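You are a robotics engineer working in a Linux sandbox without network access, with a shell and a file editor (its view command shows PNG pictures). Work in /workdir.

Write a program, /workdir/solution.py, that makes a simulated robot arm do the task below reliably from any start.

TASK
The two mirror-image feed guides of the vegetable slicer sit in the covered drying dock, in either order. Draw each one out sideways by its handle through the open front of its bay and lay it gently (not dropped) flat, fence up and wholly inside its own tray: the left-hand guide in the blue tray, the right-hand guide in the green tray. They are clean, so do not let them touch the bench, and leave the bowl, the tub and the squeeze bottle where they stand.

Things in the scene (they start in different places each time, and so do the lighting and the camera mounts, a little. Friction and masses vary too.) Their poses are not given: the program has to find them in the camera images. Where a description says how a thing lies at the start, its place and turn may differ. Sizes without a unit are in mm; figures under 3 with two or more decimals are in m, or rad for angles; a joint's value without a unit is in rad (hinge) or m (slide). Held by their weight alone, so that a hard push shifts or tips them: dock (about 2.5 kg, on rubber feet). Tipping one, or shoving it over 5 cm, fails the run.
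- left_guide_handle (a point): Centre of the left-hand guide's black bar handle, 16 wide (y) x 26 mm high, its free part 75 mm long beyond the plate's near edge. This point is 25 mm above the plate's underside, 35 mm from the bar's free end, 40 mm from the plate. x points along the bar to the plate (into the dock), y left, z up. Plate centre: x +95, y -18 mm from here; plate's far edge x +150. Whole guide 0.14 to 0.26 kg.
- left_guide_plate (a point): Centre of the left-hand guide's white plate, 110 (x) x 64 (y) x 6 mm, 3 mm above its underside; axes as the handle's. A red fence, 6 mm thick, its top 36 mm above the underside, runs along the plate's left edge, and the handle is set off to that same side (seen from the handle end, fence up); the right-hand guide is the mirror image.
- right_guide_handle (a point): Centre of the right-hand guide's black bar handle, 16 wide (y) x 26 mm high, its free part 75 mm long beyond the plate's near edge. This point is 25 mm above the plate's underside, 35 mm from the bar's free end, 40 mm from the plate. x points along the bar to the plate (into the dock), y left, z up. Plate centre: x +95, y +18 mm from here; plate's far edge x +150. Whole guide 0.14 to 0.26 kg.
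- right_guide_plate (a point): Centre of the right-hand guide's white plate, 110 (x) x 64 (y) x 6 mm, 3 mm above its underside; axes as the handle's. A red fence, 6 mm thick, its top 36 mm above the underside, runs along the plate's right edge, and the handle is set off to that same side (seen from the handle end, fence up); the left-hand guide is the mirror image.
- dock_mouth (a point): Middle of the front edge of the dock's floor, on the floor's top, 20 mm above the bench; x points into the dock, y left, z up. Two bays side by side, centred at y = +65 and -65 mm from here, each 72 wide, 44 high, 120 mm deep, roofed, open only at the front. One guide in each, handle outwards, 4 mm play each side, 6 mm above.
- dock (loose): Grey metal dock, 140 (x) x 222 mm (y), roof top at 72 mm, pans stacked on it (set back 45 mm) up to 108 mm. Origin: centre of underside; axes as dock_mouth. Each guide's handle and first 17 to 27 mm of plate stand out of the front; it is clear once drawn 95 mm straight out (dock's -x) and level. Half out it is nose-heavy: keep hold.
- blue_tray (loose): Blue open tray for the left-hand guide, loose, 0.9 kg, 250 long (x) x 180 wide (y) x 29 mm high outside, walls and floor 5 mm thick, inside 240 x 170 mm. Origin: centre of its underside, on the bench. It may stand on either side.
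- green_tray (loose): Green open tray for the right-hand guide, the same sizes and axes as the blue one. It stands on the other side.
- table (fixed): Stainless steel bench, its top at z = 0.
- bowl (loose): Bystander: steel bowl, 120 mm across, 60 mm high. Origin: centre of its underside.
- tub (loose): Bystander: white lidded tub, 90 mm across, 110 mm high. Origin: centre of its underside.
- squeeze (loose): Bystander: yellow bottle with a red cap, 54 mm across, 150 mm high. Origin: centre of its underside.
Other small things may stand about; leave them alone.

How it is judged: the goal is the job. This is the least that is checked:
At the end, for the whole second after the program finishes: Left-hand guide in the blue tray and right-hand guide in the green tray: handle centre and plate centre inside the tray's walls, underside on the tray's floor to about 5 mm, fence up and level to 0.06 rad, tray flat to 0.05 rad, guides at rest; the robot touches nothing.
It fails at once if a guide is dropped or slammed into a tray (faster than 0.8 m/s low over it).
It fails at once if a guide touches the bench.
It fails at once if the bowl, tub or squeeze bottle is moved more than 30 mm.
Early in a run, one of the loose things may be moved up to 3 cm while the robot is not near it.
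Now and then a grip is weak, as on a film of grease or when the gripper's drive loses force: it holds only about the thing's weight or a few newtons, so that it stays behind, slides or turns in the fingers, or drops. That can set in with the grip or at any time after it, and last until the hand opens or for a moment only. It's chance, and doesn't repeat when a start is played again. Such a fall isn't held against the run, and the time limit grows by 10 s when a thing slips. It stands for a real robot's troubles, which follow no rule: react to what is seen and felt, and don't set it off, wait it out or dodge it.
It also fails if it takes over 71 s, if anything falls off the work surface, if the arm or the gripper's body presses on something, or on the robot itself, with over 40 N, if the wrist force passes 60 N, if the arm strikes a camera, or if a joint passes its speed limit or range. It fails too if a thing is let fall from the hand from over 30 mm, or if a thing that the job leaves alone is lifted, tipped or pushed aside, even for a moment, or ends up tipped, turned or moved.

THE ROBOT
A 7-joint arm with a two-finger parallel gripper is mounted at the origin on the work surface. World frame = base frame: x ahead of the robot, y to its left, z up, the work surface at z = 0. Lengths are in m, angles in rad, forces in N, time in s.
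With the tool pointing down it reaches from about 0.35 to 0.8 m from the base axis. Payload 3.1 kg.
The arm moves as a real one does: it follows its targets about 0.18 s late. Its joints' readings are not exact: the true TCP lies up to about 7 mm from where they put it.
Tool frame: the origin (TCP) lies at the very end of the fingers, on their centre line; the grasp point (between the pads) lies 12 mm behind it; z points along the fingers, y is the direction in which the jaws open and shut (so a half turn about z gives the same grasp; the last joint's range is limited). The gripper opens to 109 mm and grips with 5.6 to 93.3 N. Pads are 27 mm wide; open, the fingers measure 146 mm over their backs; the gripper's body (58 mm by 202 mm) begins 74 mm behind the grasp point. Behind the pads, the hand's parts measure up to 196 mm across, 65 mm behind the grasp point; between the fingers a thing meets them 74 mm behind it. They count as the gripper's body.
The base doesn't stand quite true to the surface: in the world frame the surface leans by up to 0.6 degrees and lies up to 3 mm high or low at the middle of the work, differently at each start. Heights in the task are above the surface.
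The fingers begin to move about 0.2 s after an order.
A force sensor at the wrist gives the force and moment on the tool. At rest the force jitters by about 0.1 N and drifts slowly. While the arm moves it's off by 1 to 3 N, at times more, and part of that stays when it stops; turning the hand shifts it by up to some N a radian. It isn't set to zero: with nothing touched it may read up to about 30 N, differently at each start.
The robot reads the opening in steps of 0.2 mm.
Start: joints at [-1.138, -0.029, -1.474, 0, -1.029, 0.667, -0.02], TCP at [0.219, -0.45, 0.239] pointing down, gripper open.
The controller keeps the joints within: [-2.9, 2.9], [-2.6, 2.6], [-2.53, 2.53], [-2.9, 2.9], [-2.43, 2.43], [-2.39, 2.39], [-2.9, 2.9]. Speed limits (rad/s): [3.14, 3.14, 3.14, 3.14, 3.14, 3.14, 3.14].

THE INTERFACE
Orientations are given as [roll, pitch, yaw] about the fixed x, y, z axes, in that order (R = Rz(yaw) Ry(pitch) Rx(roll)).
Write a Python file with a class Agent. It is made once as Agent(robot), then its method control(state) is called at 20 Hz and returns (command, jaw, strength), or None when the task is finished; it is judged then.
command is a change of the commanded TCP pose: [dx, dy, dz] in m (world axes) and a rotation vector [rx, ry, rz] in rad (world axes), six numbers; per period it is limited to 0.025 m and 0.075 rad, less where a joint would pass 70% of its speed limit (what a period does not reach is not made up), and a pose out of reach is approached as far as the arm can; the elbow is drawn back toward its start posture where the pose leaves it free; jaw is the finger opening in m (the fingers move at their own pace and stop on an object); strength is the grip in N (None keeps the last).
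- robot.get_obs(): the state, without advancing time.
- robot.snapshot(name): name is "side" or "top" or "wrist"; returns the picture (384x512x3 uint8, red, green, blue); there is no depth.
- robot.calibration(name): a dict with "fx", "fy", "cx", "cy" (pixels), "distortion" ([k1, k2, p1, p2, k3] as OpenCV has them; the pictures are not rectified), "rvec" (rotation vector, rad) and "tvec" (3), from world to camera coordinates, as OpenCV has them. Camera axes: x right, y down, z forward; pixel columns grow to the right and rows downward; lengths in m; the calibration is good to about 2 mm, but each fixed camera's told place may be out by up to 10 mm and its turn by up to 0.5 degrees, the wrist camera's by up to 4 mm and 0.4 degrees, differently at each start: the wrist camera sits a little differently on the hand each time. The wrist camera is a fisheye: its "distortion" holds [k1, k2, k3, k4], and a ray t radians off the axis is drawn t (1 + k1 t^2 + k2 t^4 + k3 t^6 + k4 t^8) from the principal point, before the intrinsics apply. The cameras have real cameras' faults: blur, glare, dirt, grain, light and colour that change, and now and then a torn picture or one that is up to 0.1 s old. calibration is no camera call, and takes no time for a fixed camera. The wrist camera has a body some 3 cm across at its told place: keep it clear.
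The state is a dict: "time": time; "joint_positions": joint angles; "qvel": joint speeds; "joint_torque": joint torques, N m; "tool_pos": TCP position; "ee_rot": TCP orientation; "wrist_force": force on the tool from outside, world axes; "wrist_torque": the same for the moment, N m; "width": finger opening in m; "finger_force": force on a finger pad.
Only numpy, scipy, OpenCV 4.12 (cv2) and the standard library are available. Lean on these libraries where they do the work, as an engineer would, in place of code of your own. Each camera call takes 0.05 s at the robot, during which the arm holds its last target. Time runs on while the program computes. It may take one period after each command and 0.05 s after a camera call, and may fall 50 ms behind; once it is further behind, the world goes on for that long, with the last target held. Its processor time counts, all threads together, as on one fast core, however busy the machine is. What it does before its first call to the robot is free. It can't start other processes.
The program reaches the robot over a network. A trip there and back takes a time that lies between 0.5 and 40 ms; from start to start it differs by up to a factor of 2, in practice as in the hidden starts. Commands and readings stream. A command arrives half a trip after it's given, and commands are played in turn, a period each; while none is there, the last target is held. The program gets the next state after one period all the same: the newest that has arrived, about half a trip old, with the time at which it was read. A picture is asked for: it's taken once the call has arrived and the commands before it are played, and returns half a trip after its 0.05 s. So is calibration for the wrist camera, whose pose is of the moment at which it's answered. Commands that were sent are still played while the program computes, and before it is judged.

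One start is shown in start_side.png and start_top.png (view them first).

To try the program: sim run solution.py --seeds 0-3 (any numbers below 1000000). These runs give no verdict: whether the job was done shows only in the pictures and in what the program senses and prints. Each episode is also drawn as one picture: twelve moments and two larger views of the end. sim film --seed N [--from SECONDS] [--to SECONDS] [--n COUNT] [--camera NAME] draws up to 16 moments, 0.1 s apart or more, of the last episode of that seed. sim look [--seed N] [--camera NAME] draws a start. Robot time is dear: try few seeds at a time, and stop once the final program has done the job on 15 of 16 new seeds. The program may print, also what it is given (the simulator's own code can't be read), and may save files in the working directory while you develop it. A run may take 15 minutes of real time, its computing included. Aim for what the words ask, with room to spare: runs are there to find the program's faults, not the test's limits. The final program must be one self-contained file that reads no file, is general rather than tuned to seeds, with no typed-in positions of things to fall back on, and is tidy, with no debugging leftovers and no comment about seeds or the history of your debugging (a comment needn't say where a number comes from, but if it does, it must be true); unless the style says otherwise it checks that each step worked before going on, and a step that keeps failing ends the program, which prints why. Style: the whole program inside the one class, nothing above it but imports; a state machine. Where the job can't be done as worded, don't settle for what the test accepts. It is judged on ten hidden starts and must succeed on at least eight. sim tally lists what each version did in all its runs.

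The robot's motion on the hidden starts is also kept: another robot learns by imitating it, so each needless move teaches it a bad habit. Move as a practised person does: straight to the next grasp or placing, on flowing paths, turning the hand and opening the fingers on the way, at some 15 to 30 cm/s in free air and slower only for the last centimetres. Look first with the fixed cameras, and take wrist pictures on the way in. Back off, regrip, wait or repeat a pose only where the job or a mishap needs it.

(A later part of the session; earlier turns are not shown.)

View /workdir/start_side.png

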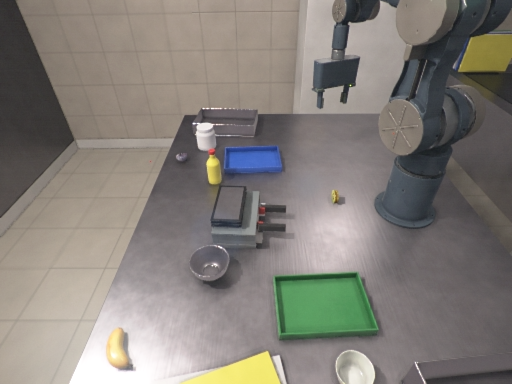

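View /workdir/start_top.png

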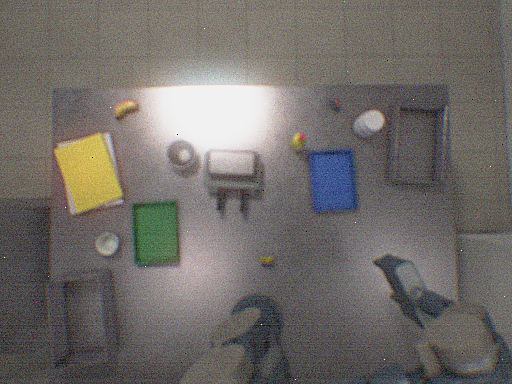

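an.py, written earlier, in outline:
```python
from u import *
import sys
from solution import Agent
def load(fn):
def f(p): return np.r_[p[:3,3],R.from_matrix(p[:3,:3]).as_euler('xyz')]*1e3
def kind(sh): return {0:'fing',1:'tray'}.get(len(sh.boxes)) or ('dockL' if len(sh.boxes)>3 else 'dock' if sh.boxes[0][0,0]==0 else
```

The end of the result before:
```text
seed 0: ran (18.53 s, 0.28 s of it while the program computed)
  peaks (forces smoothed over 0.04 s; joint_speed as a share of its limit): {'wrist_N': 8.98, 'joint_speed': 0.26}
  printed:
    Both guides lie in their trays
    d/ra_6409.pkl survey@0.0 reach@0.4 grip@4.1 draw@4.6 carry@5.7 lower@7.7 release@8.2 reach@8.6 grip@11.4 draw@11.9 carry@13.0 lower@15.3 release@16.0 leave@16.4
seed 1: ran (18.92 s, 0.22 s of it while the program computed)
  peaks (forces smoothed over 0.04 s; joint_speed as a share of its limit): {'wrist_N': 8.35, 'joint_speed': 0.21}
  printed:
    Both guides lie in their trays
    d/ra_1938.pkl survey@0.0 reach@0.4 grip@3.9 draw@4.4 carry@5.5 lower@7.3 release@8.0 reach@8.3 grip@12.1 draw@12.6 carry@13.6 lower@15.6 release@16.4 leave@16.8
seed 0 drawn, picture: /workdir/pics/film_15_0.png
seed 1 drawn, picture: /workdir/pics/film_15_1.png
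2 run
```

```bash
cd /workdir; python3 an.py d/ra_6409.pkl fl 2.8 9
```

View /workdir/a.png

View /workdir/pics/film_15_0.png

```text
2 0.40 survey fing [ 213.9 -442.1  229.3 3139.8  -22.3 2023.8] d [ 1.4 -1.9 -0.9 -0.  -0.  -0. ] 0.66
3 2.82 reach dockL [623.4  72.1   5.8  -0.    0.  115.1] d [ -2.   -2.6   5.8  -0.    0.  -24.9] 0.40
3 2.82 reach dockL [617.8 108.2   7.8   0.   -0.  134.7] d [-2.5 33.8  7.8  0.  -0.  -5.3] 0.23
3 2.82 reach dock [623.4  73.5   4.1  -0.    0.  115.5] d [ 0.1  1.4 -1.7 -0.   0.   0.4] 0.41
3 2.82 reach guide [567.2  17.3  24.1  -0.    0.  118.3] d [-0.3 -2.3  0.   0.   0.   2.8] 0.50
4 3.49 reach dockL [623.   69.1   5.   -0.    0.  132.2] d [-0.9 -4.4  0.9  0.   0.  16.7] 0.42
4 3.49 reach dockL [629.   37.1  -3.9  -0.    0.  134.8] d [  1.3 -36.8  -8.    0.   -0.   19.3] 0.24
4 3.49 reach dock [623.1  68.9   5.1  -0.    0.  133.6] d [ 0.  -0.2  0.1 -0.  -0.   1.4] 0.54
4 3.49 reach guide [565.2  13.7  25.1  -0.    0.  147. ] d [-2.4  2.3 -0.  -0.  -0.  10.6] 0.40
5 4.19 grip tray [435.1 315.6  -0.    0.   -0.  144.1] d [11.5  9.  -0.   0.  -0.  -5.9] 0.58
6 4.19 grip tray [440.1 319.6   0.    0.   -0.  145.9] d [17.1 12.2  0.   0.  -0.  -4.1] 0.68
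7 5.18 draw guide [537.9  10.3  26.4  -0.6 -18.2 129.5] d [  0.9  -0.1  -1.7  -0.6 -18.5  -3.6] 0.42
8 6.15 carry guide [455.7   0.5  47.4   1.7 -50.4 121.9] d [  0.3   0.6  -1.3   2.9 -28.8  -6. ] 0.48
9 7.27 carry guide [395.9 242.4  90.4  14.3 -74.6 151.5] d [ -2.1  -0.1   1.6  12.3 -26.4  15.2] 0.44
9 7.27 carry tray [437.3 312.9   4.7   0.   -0.  177.2] d [-1.  -4.6 -0.4  0.  -0.  32.2] 0.70
10 7.63 carry guide [383.8 305.1  69.2   5.9 -26.3 169.7] d [ 1.9 -0.8 -0.3 -1.9  8.4 -0. ] 0.55
10 7.63 carry tray [437.4 312.1   3.4   0.   -0.  170.8] d [ 0.  -0.8 -1.3 -0.  -0.  -6.3] 0.65
11 8.60 release guide [382.9 315.4  14.    3.    7.2 143.9] d [  4.9   3.2  -3.9   3.7   6.2 -25.7] 0.59
11 8.60 release tray [437.4 312.3   6.1   0.   -0.  151.5] d [  0.    0.3   2.7  -0.   -0.  -19.3] 0.75
12 10.22 reach dockL [627.4  66.8   4.    0.    0.  119.6] d [  4.   -2.7  -1.    0.   -0.  -13.9] 0.48
12 10.22 reach dock [627.1  65.5   3.4   0.   -0.  127. ] d [-0.5 -1.2 -0.7  0.  -0.   7.4] 0.46
12 10.22 reach guide [560.2 105.2  23.4   0.    0.  138.4] d [ 0.7  0.8  0.  -0.   0.  11.4] 0.53
13 10.78 reach dockL [624.9  69.    3.2  -0.   -0.  132.5] d [-1.7  3.7 -0.1 -0.  -0.   5.5] 0.48
13 10.78 reach dock [624.6  68.7   4.8  -0.   -0.  132.5] d [-0.3 -0.2  1.6  0.  -0.  -0. ] 0.54
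13 10.78 reach guide [558.6 106.7  24.8  -0.   -0.  154.2] d [ 0.9 -1.5 -0.  -0.   0.  10.3] 0.46
14 11.48 grip tray [ 411.8 -305.9   -0.     0.     0.  -173.9] d [ -0.3  14.2  -0.    0.    0.  -23.9] 0.64
15 11.48 grip tray [ 411.  -322.3   -0.     0.     0.  -193.1] d [  1.3  -2.1  -0.    0.    0.  -43.1] 0.56
16 12.47 draw guide [531.6 102.7  27.8  -0.5   7.4 130.8] d [ 0.9 -0.8 -0.2 -0.5  7.4 -2.3] 0.30
17 13.49 carry guide [445.6  91.4  50.7  -4.3 -44.9 118.2] d [  1.2   1.2  -0.3  -4.8 -48.3 -13.6] 0.40
18 14.91 carry guide [ 373.9 -228.2   89.9   -0.5  -56.5 -208.9] d [  0.4   0.9  -0.    3.9 -14.5 -10.6] 0.51
18 14.91 carry tray [ 404.6 -325.3    4.9    0.     0.  -181.5] d [ -4.7 -12.3   0.1  -0.    0.    1.9] 0.66
19 15.27 carry guide [ 351.8 -303.5   73.1   -1.3  -15.3 -198.5] d [-2.7  0.3  1.4  1.4 12.5 -0.7] 0.66
19 15.27 carry tray [ 404.6 -325.     1.6    0.     0.  -187.4] d [ 0.   0.4 -3.4  0.   0.  -5.8] 0.61
20 16.38 release guide [ 349.  -325.    12.    -7.1    7.1 -178.7] d [ 2.8 -1.7 -0.6 -7.1  7.4  7.5] 0.63
20 16.38 release tray [ 404.7 -324.6    2.3    0.     0.  -178.8] d [0.  0.4 0.8 0.  0.  8.5] 0.63
2.92 reach [556.7  -7.8 145.5] [-18.9 -16.9  14.4] F [0. 0. 0.] T [0. 0. 0.] 44.1 0.0
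2.98 reach [557.6  -5.2 142.8] [-21.6 -19.1  19.7] F [-3.4 -2.1  0.5] T [16.7 29.5  0.6] 44.1 0.0
3.02 reach [562.   -3.1 142.1] [-19.5 -20.1  26.8] F [-3.8 -4.2  3.5] T [32.5 32.7  0.2] 44.1 0.0
3.08 reach [569.3   0.9 140.5] [-13.6 -17.8  32.3] F [-1.  -2.1  4.9] T [27.9  6.8  0.4] 44.1 0.0
3.12 reach [575.    5.9 135.7] [ -8.3 -13.4  33.5] F [-0.1 -1.7  3.9] T [19.8 -2.   0.3] 44.1 0.0
3.17 reach [577.9  10.6 128. ] [-5.5 -8.9 30.5] F [-0.7 -1.6  2.2] T [15.5  2.6  0.5] 44.1 0.0
3.23 reach [578.7  14.2 119.2] [-4.6 -5.1 25.6] F [-1.5 -2.1  1.7] T [13.4 11.4 -0.7] 44.1 0.0
3.27 reach [579.4  16.7 111.2] [-3.8 -2.6 21.5] F [-1.2 -1.4  1.3] T [13.7  9.7  0.1] 44.1 0.0
3.33 reach [580.3  18.1 104.6] [-2.9 -1.2 18.9] F [-0.9 -2.2  0.9] T [16.3 10.1  0.1] 44.1 0.0
3.38 reach [581.1  18.7  99.5] [-2.1 -0.6 17.7] F [-1.9 -2.2  1.1] T [18.  10.5 -0.5] 44.1 0.0
3.42 reach [581.8  18.9  95.4] [-0.8  0.6 17.3] F [-2.  -2.   1.9] T [19.1 13.3  0.4] 44.1 0.0
3.54 reach [583.1  19.   87.2] [ 1.   1.4 12.9] F [-0.8 -2.2  1.1] T [21.1  6.3 -0.4] 44.1 0.0
3.59 reach [582.5  19.   84.2] [ 0.7  1.8 13.8] F [-2.1 -1.8  1.4] T [19.7 15.7 -0.1] 44.1 0.0
3.64 reach [582.5  19.   82. ] [ 0.9  2.2 15.4] F [-2.3 -2.2  1.5] T [20.2 17.5  0.1] 44.1 0.0
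3.69 reach [583.2  18.9  79.7] [ 1.8  2.4 17. ] F [-1.4 -2.3  2.6] T [20.9 11.2 -0.7] 44.1 0.0
3.74 reach [583.4  18.9  76.6] [ 2.1  2.5 17.9] F [-1.4 -2.   2.5] T [17.3  9.5 -0.3] 44.1 0.0
3.79 reach [582.8  18.5  72.9] [ 1.6  2.2 18.1] F [-1.5 -2.3  2.5] T [20.5 13.1 -0.2] 44.1 0.0
3.84 reach [582.   18.   68.6] [ 0.8  1.8 17.8] F [-1.4 -2.   2.3] T [21.1 14.7 -0.1] 44.1 0.0
3.89 reach [581.3  17.6  64.3] [ 0.2  1.4 17.5] F [-1.6 -2.1  1.5] T [21.2 15.1 -0.1] 44.1 0.0
3.94 reach [581.   17.3  60.1] [-0.1  1.2 17.3] F [-2.  -1.8  1.4] T [20.8 14.1 -0.4] 44.1 0.0
3.99 reach [580.9  17.   56.1] [-0.1  0.9 15.8] F [-1.8 -1.6  2.2] T [20.3 13.6 -0.7] 44.1 0.0
4.04 reach [580.9  16.8  52.1] [-0.1  0.8 12.8] F [-1.7 -2.1  2.4] T [20.4 13.5 -0.9] 44.1 0.0
4.09 reach [580.9  16.7  48.2] [-0.1  0.6  9.2] F [-1.4 -2.3  2.1] T [21.  11.5 -0.6] 44.1 0.0
4.14 grip [580.6  16.6  44.5] [-0.4  0.6  5.5] F [-1.5 -2.8  1.3] T [21.  11.4  0.3] 44.1 0.0
4.19 grip [579.9  16.5  41.5] [-1.1  0.5  2.4] F [-1.5 -2.5  1.3] T [20.5 14.6 -0.2] 44.1 0.0
4.37 grip [580.9  16.4  39.1] [-0.1  0.4  0.1] F [-1.7 -2.   1.9] T [21.  12.2 -0.7] 43.3 0.0
4.42 grip [581.4  16.4  39.3] [0.4 0.4 0.3] F [-1.5 -2.   2.2] T [21.1 10.9 -0.7] 37.1 0.0
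4.47 grip [581.4  16.4  39.2] [0.3 0.4 0.1] F [-1.6 -1.9  1.7] T [20.8 12.  -0.2] 28.4 0.0
4.52 grip [581.1  16.4  39. ] [ 0.1  0.4 -0.1] F [-2.  -2.1  1.7] T [19.8 17.7 -0.1] 19.0 0.0
4.57 grip [581.1  16.4  39. ] [ 0.1  0.4 -0.1] F [-1.4 -1.5  0.9] T [18.4 17.2  4.4] 15.7 79.9
4.62 draw [581.1  16.4  39. ] [ 1.5  0.6 -0.6] F [-1.8 -2.1  1.6] T [29.  19.1  1. ] 15.7 79.9
4.67 draw [581.2  16.4  39. ] [ 4.3  1.  -1.5] F [-1.9 -2.1  1.1] T [23.2 21.6 -0.3] 15.7 79.9
4.72 draw [581.1  16.4  39. ] [ 8.   1.6 -2.9] F [-2.1 -2.1  2.6] T [25.8 25.8  0.1] 15.7 79.9
4.77 draw [581.1  16.4  38.8] [11.8  2.1 -3.7] F [-2.1 -1.8  5. ] T [17.1  8.3 -4.4] 15.7 79.9
4.82 draw [580.7  16.3  38.8] [16.9  2.8 -3.8] F [ 1.1 -1.5  2.3] T [ 18.8 -27.9  -2.9] 15.7 79.9
4.87 draw [577.6  15.8  38.9] [19.2  3.  -3.6] F [ 0.1 -2.1  1.1] T [24.1 -1.3 -1.5] 15.7 79.9
4.92 draw [572.9  15.2  39.3] [20.   3.2 -3.2] F [-1.2 -2.   0.6] T [23.1 12.7 -1.1] 15.7 79.9
4.97 draw [568.4  14.7  40. ] [21.   3.4 -2.6] F [-1.3 -2.  -0. ] T [19.1 27.   0.6] 15.7 79.9
5.02 draw [564.   14.   40.7] [22.   3.4 -1.8] F [-1.1 -2.4 -0.3] T [20.6 25.2  0. ] 15.7 79.9
5.07 draw [559.5  13.3  41.5] [23.   3.5 -1.1] F [-1.1 -2.5 -0.8] T [20.3 24.6 -0.7] 15.7 79.9
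5.12 draw [554.6  12.6  42.1] [23.5  3.5 -0.5] F [-1.9 -2.  -0.3] T [20.3 24.6 -0.1] 15.7 79.9
5.23 draw [542.3  11.   42.6] [16.6  2.6  0. ] F [-2.8 -2.8 -0.3] T [20.8 44.3 -0.6] 15.7 79.9
5.28 draw [538.8  10.5  42.8] [18.6  2.9  0.2] F [-2.4 -2.3 -0.3] T [17.7 41.2 -0.6] 15.7 79.9
5.33 draw [536.8  10.1  42.8] [22.1  3.2  0.3] F [-0.4 -1.9 -0.4] T [20.1 14.2 -0.6] 15.7 79.9
5.38 draw [533.4   9.5  42.7] [24.1  3.4  0.2] F [-0.3 -1.8 -0. ] T [21.3 11.7 -0.5] 15.7 79.9
5.43 draw [528.1   8.9  42.4] [24.2  3.5 -0.1] F [-1.1 -2.  -0.3] T [20.  21.3 -0.7] 15.7 79.9
5.48 draw [522.1   8.2  42.1] [23.7  3.5 -0.5] F [-2.  -2.5 -0.3] T [20.1 30.7 -0.5] 15.7 79.9
5.53 draw [516.4   7.5  42. ] [23.5  3.6 -0.5] F [-1.7 -2.2 -0. ] T [19.3 31.6 -0.9] 15.7 79.9
5.58 draw [511.3   6.8  42.2] [23.8  3.6 -0.3] F [-1.9 -2.   0.1] T [20.4 27.8 -1.5] 15.7 79.9
5.63 draw [506.3   6.1  42.5] [24.3  3.6 -0.5] F [-1.9 -1.7 -0.1] T [20.5 25.5 -0.7] 15.7 79.9
5.68 carry [501.1   5.3  42.6] [24.1  3.5 -2.2] F [-1.  -1.6  0.5] T [20.3 25.9 -0.3] 15.7 79.9
5.73 carry [495.7   4.6  42.7] [22.7  3.3 -5.7] F [-0.9 -2.4  0.5] T [20.1 27.  -0.6] 15.7 79.9
5.78 carry [490.1   3.9  42.9] [ 19.7   2.9 -10.4] F [-1.2 -2.8 -0.1] T [20.3 26.1 -0.4] 15.7 79.9
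5.83 carry [484.3   3.2  43.5] [ 15.2   2.4 -15.2] F [-1.4 -2.5 -1.1] T [21.  28.7 -1. ] 15.7 79.9
5.88 carry [478.7   2.6  45. ] [  9.9   1.8 -19.2] F [-2.2 -2.7 -0.5] T [20.4 35.7 -0.8] 15.7 79.9
5.93 carry [474.1   2.   47.8] [  5.7  -0.1 -23.1] F [-2.2 -1.9 -0.7] T [19.7 42.7 -0.2] 15.7 79.9
5.98 carry [471.6   1.6  51.9] [  4.3  -5.6 -25.7] F [-2.9 -2.  -0.7] T [18.5 48.1 -1.2] 15.7 79.9
6.03 carry [471.2   1.4  57. ] [  5.8 -13.8 -26.3] F [-1.7 -2.3 -0.6] T [21.5 30.9 -0.6] 15.7 79.9
6.08 carry [470.9   1.4  62.6] [  7.8 -23.9 -25.6] F [-0.8 -2.  -0.3] T [24.4 17.4 -1.3] 15.7 79.9
6.20 carry [467.6   8.2  75.6] [  7.2 -29.1 -16.8] F [-3.1 -1.3  0.9] T [ 7.  41.8 -2.2] 15.7 79.9
6.25 carry [468.   12.   80.1] [ 10.5 -38.  -15.8] F [-1.4 -2.2  1.2] T [18.3 18.5 -1. ] 15.7 79.9
6.30 carry [467.2  16.2  83.1] [ 12.7 -46.7 -15.5] F [-0.4 -6.2 -0. ] T [62.3 10.3  3. ] 15.7 79.9
6.35 carry [463.8  24.2  85.9] [ 12.3 -51.7 -15. ] F [-2.  -3.7 -0.1] T [34.5 30.4 -0.2] 15.7 79.9
6.40 carry [460.6  34.   89.3] [ 12.1 -54.8 -13.5] F [-2.8 -3.1 -1.3] T [30.3 42.   0.4] 15.7 79.9
6.45 carry [458.9  45.2  93.3] [ 13.4 -56.7 -11.1] F [-1.7 -2.9 -0.3] T [32.5 29.5  0.1] 15.7 79.9
6.50 carry [457.5  57.7  96.9] [ 15.  -57.3  -8.8] F [-1.9 -2.5  0.1] T [22.1 17.6 -0.6] 15.7 79.9
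6.55 carry [454.7  70.3  99.5] [ 15.3 -57.8  -7.2] F [-2.1 -3.2  0.1] T [23.3 21.  -0.2] 15.7 79.9
6.60 carry [451.1  83.1 101.4] [ 14.7 -58.1  -6.2] F [-2.1 -2.7 -0.2] T [21.6 27.4 -0.5] 15.7 79.9
6.65 carry [447.5  96.1 102.8] [ 14.  -58.4  -5.3] F [-1.2 -2.5 -0.3] T [20.4 30.7 -0.3] 15.7 79.9
6.70 carry [444.3 109.  104.2] [ 13.9 -58.5  -4.3] F [-0.4 -2.5  0.7] T [21.7 30.1 -1.4] 15.7 79.9
6.75 carry [441.4 122.2 105.5] [ 14.1 -58.6  -3.2] F [-1.5 -2.5 -0. ] T [20.8 27.6 -0.2] 15.7 79.9
6.80 carry [438.4 135.3 106.7] [ 14.1 -58.6  -2. ] F [-1.7 -2.6 -0.6] T [20.  25.5 -0.7] 15.7 79.9
6.85 carry [435.2 148.3 108. ] [ 13.9 -58.7  -0.5] F [-0.7 -2.4  1.2] T [20.  27.1 -0.7] 15.7 79.9
6.90 carry [432.1 161.4 108.7] [ 13.8 -58.8   0.8] F [-2.2 -2.2  1.5] T [20.9 28.4 -0.4] 15.7 79.9
6.95 carry [429.  174.5 109. ] [ 13.7 -58.8   1.9] F [-1.9 -2.1  0.5] T [19.8 28.  -1.2] 15.7 79.9
7.00 carry [425.9 187.6 109. ] [ 13.6 -58.8   3.2] F [-1.7 -2.1  0.4] T [20.  28.6 -1.2] 15.7 79.9
7.05 carry [422.8 200.7 108.8] [ 13.5 -58.7   4.7] F [-1.6 -2.7  0.6] T [20.1 28.4  0. ] 15.7 79.9
7.10 carry [419.8 213.9 108.3] [ 13.5 -58.6   6.5] F [-1.3 -1.9  0.7] T [19.9 26.8 -1.1] 15.7 79.9
7.15 carry [416.7 227.  107.6] [ 13.4 -58.2   8.9] F [-1.1 -1.4  1.3] T [20.7 27.3 -0.7] 15.7 79.9
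7.20 carry [413.7 240.1 106.5] [ 12.6 -54.9  11.9] F [-2.1 -2.2  0.5] T [19.5 27.8 -0.7] 15.7 79.9
7.32 carry [406.9 269.9 102.1] [  7.5 -33.3  12.6] F [-1.2  1.6  0. ] T [-17.4  22.1  -4.6] 15.7 79.9
7.37 carry [403.6 278.2 100. ] [  5.7 -31.3  16.6] F [-2.2 -0.  -0.6] T [-5.9 32.1 -3.7] 15.7 79.9
7.42 carry [401.1 283.9  98.5] [  4.  -29.4  21.6] F [-4.  -3.9  0.7] T [40.6 47.6  3.7] 15.7 79.9
7.47 carry [400.7 291.9  96.2] [  3.9 -23.   25.5] F [-2.6 -1.9  1.2] T [21.6 26.4  1. ] 15.7 79.9
7.52 carry [400.7 300.3  92.3] [  4.  -14.9  26.5] F [-0.9 -0.8  1.3] T [ 3.4  9.8 -1. ] 15.7 79.9
7.57 carry [399.8 306.8  86.5] [ 3.6 -8.1 25.1] F [-0.7 -0.1  0.4] T [-1.2  6.2 -0. ] 15.7 79.9
7.68 lower [395.4 313.   71.1] [-0.4 -1.7 13.8] F [-2.4 -1.1 -1.3] T [ 4.8 10.2  1. ] 15.7 79.9
7.73 lower [394.  313.2  66.7] [-1.5 -1.5 13.5] F [-2.7 -1.6 -1.6] T [14.6 21.   2.1] 15.7 79.9
7.78 lower [394.1 313.5  64.2] [-1.2 -1.1 15.2] F [-2. -2. -1.] T [17.  15.7  2.3] 15.7 79.9
7.83 lower [395.5 314.5  62.6] [ 0.2 -0.  17.6] F [-1.8 -2.2  0.6] T [19.7 12.1  2.2] 15.7 79.9
7.88 lower [397.1 315.8  60.4] [ 1.9  1.4 19.4] F [-0.9 -1.4  1.5] T [12.5  1.2  2.1] 15.7 79.9
7.93 lower [397.5 316.4  57. ] [ 2.4  2.  20. ] F [-1.  -0.6  1.2] T [10.  -1.   1.1] 15.7 79.9
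7.98 lower [396.6 315.9  52.6] [ 1.6  1.5 19.7] F [-2.1 -2.3  0.4] T [16.   8.8  2.5] 15.7 79.9
8.03 lower [395.4 315.1  47.9] [ 0.4  0.8 17.5] F [-2.  -2.7 -0.3] T [18.2 13.9  2.6] 15.7 79.9
8.08 lower [394.7 314.7  43.2] [-0.2  0.4 13.8] F [-2.  -2.  -0.1] T [17.6 14.5  2.7] 15.7 79.9
8.13 lower [394.6 314.6  38.8] [-0.4  0.3  9.7] F [-1.9 -2.3 -0.4] T [16.1  9.4  2.3] 15.7 79.9
8.18 lower [394.5 314.6  35. ] [-0.5  0.2  6.9] F [-1.6 -1.7 -0.5] T [14.7  6.5  2.5] 15.7 79.9
8.23 release [394.3 314.6  32.5] [-0.6  0.2  0. ] F [-4.9 -3.4  9.9] T [ 35.1 -51.5  18. ] 15.7 80.0
8.28 release [395.5 315.3  32. ] [ 0.6  1.  -0.5] F [-4.3 -3.5 11.8] T [ 34.  -59.8  15.7] 15.7 80.0
8.33 release [396.9 316.3  31.6] [ 2.   1.9 -0.9] F [-2.7 -3.1 11.6] T [ 26.7 -81.7  15.6] 15.7 80.0
8.38 release [397.  316.3  31.5] [ 2.1  1.9 -1.1] F [-2.7 -3.3 11.2] T [  31.  -105.4   11.1] 15.7 80.0
8.43 release [397.1 316.3  31.7] [ 2.1  1.9 -0.8] F [-3.  -3.4 10.3] T [ 32.8 -74.6  13.8] 15.7 80.0
8.48 release [396.5 316.1  31.5] [ 1.5  1.7 -1.1] F [-1.6 -1.7  2.9] T [12.3 -3.6  2.7] 19.0 0.0
8.53 reach [395.2 315.2  30.7] [ 0.3  0.9 -3.3] F [-2.3 -2.   1.3] T [18.1  5.2  2.9] 26.8 0.0
8.65 reach [395.7 315.5  31.6] [ 0.7  1.1 -5.4] F [-1.1 -2.   2.3] T [12.8 -8.7  3. ] 42.0 0.0
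8.70 reach [395.3 315.2  31.6] [ 0.4  0.9 -9.9] F [-1.4 -2.2  2.2] T [14.9 -4.1  2.4] 43.3 0.0
8.75 reach [394.4 314.6  31.7] [ -0.5   0.2 -15.8] F [-1.3 -2.1  1.7] T [17.9 -2.7  2.8] 43.7 0.0
8.80 reach [393.5 313.9  32.7] [ -1.4  -0.4 -22.3] F [-1.7 -2.2  1. ] T [17.1 -0.3  2.9] 43.9 0.0
8.85 reach [393.  313.6  35. ] [ -1.9  -0.8 -29. ] F [-2.3 -2.1  0.5] T [17.8  0.1  3.1] 43.9 0.0
8.90 reach [393.  313.6  39.1] [ -2.   -0.7 -35.4] F [-1.8 -2.8  0.6] T [18.7 -0.9  3.4] 44.1 0.0
8.95 reach [393.4 313.9  44.8] [ -2.1   0.2 -41.7] F [-2.8 -2.7  0.6] T [17.3 -2.6  2.7] 44.1 0.0
9.00 reach [393.8 314.3  52.1] [ -3.3   2.4 -47.6] F [-1.7 -2.7  1.7] T [16.9 -2.8  2.9] 44.1 0.0
```

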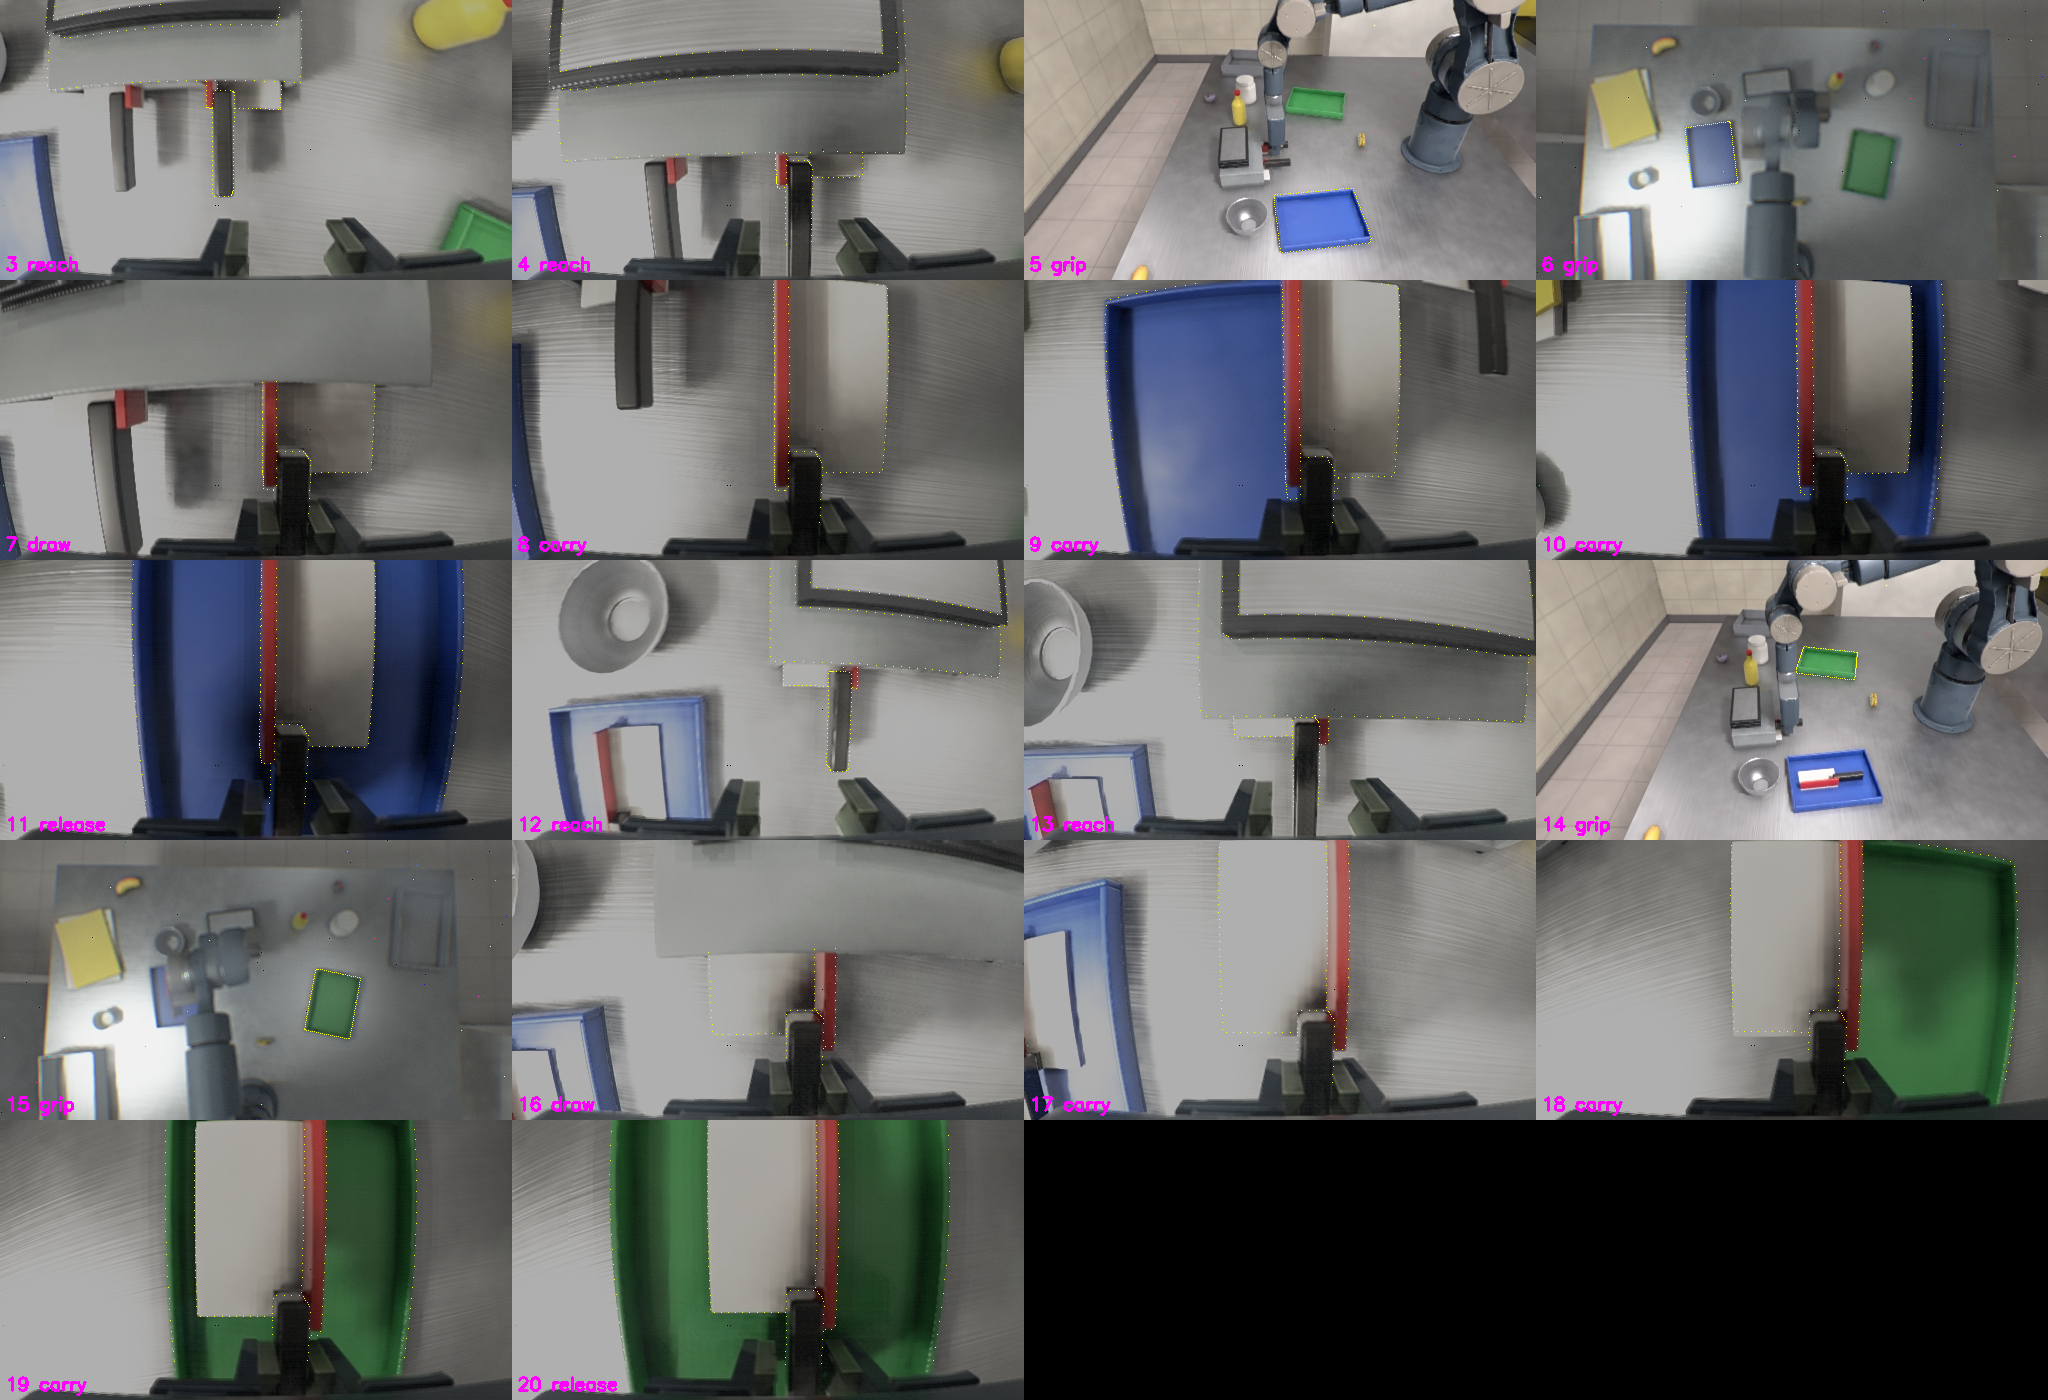

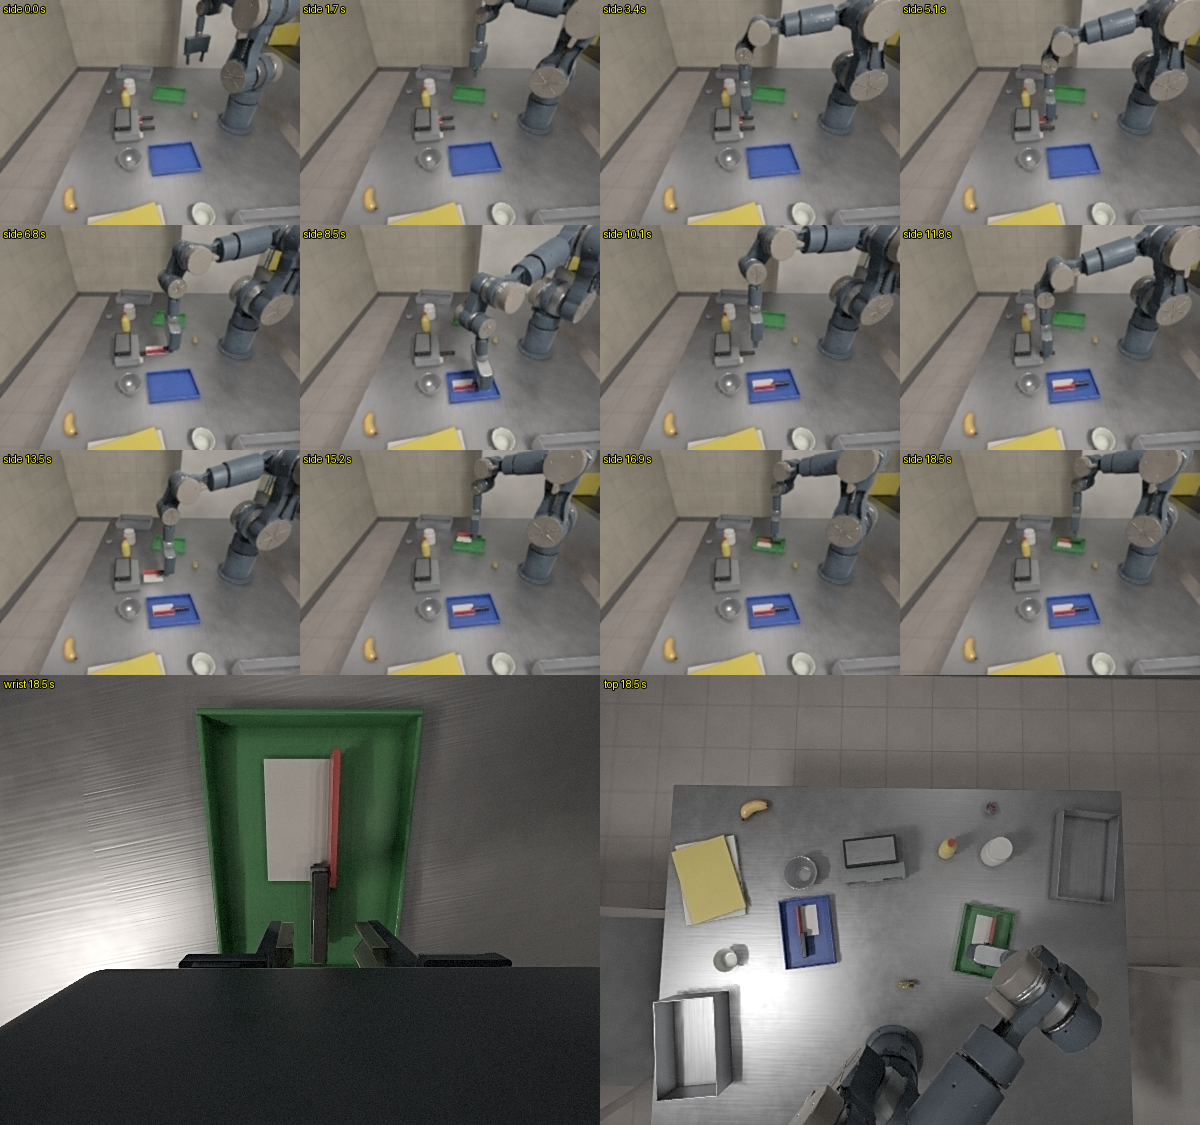

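```bash
cd /workdir; cat > t2.py <<'E'
from an import *
L=[]
for fn,ids in (('d/ra_6409.pkl',(10,11,19,20)),('d/ra_1938.pkl',(10,19))):
  d=load(fn)
  for i,sh,g,span,scr,p,sc in d['fits']:
    if i in ids and kind(sh)=='guide':
        v=d['views'][i];x0=180 if sh.boxes[1][1,1]>.03 else 250
        im=cv2.resize((255*(v.pic[:250,x0:x0+170]/200).clip(0,1)**.7).astype('u1'),None,fx=4,fy=4,interpolation=cv2.INTER_CUBIC)
        r=A.visible_outline(v,sh,p,scr)
        for q in A.project(v,A.apply(p,r[:,0])): cv2.circle(im,tuple(((q+.5-[x0,0])*4).astype(int).tolist()),1,(255,255,0),-1)
        L.append(im);print(A.offset(np.linalg.inv(A.GRASP),np.linalg.inv(v.tool)@p)*1e3)
cv2.imwrite('a.png',grid(L,3)[...,::-1])
E
python3 t2.py
```

View /workdir/a.png

```text
[  1.   -0.6  -1.7  12.7 -65.4  19.3]
[  4.9   2.2  -3.6  16.  -56.7  -7.1]
[ -0.3   1.2   0.7   0.7 -43.   -5.3]
[  2.3  -0.2   1.8  -5.8 -35.    3.6]
[  0.5  -0.4  -1.3 -20.6 -37.9   4. ]
[ -0.8   0.4  -4.1  -3.4 -20.8   6.8]
```

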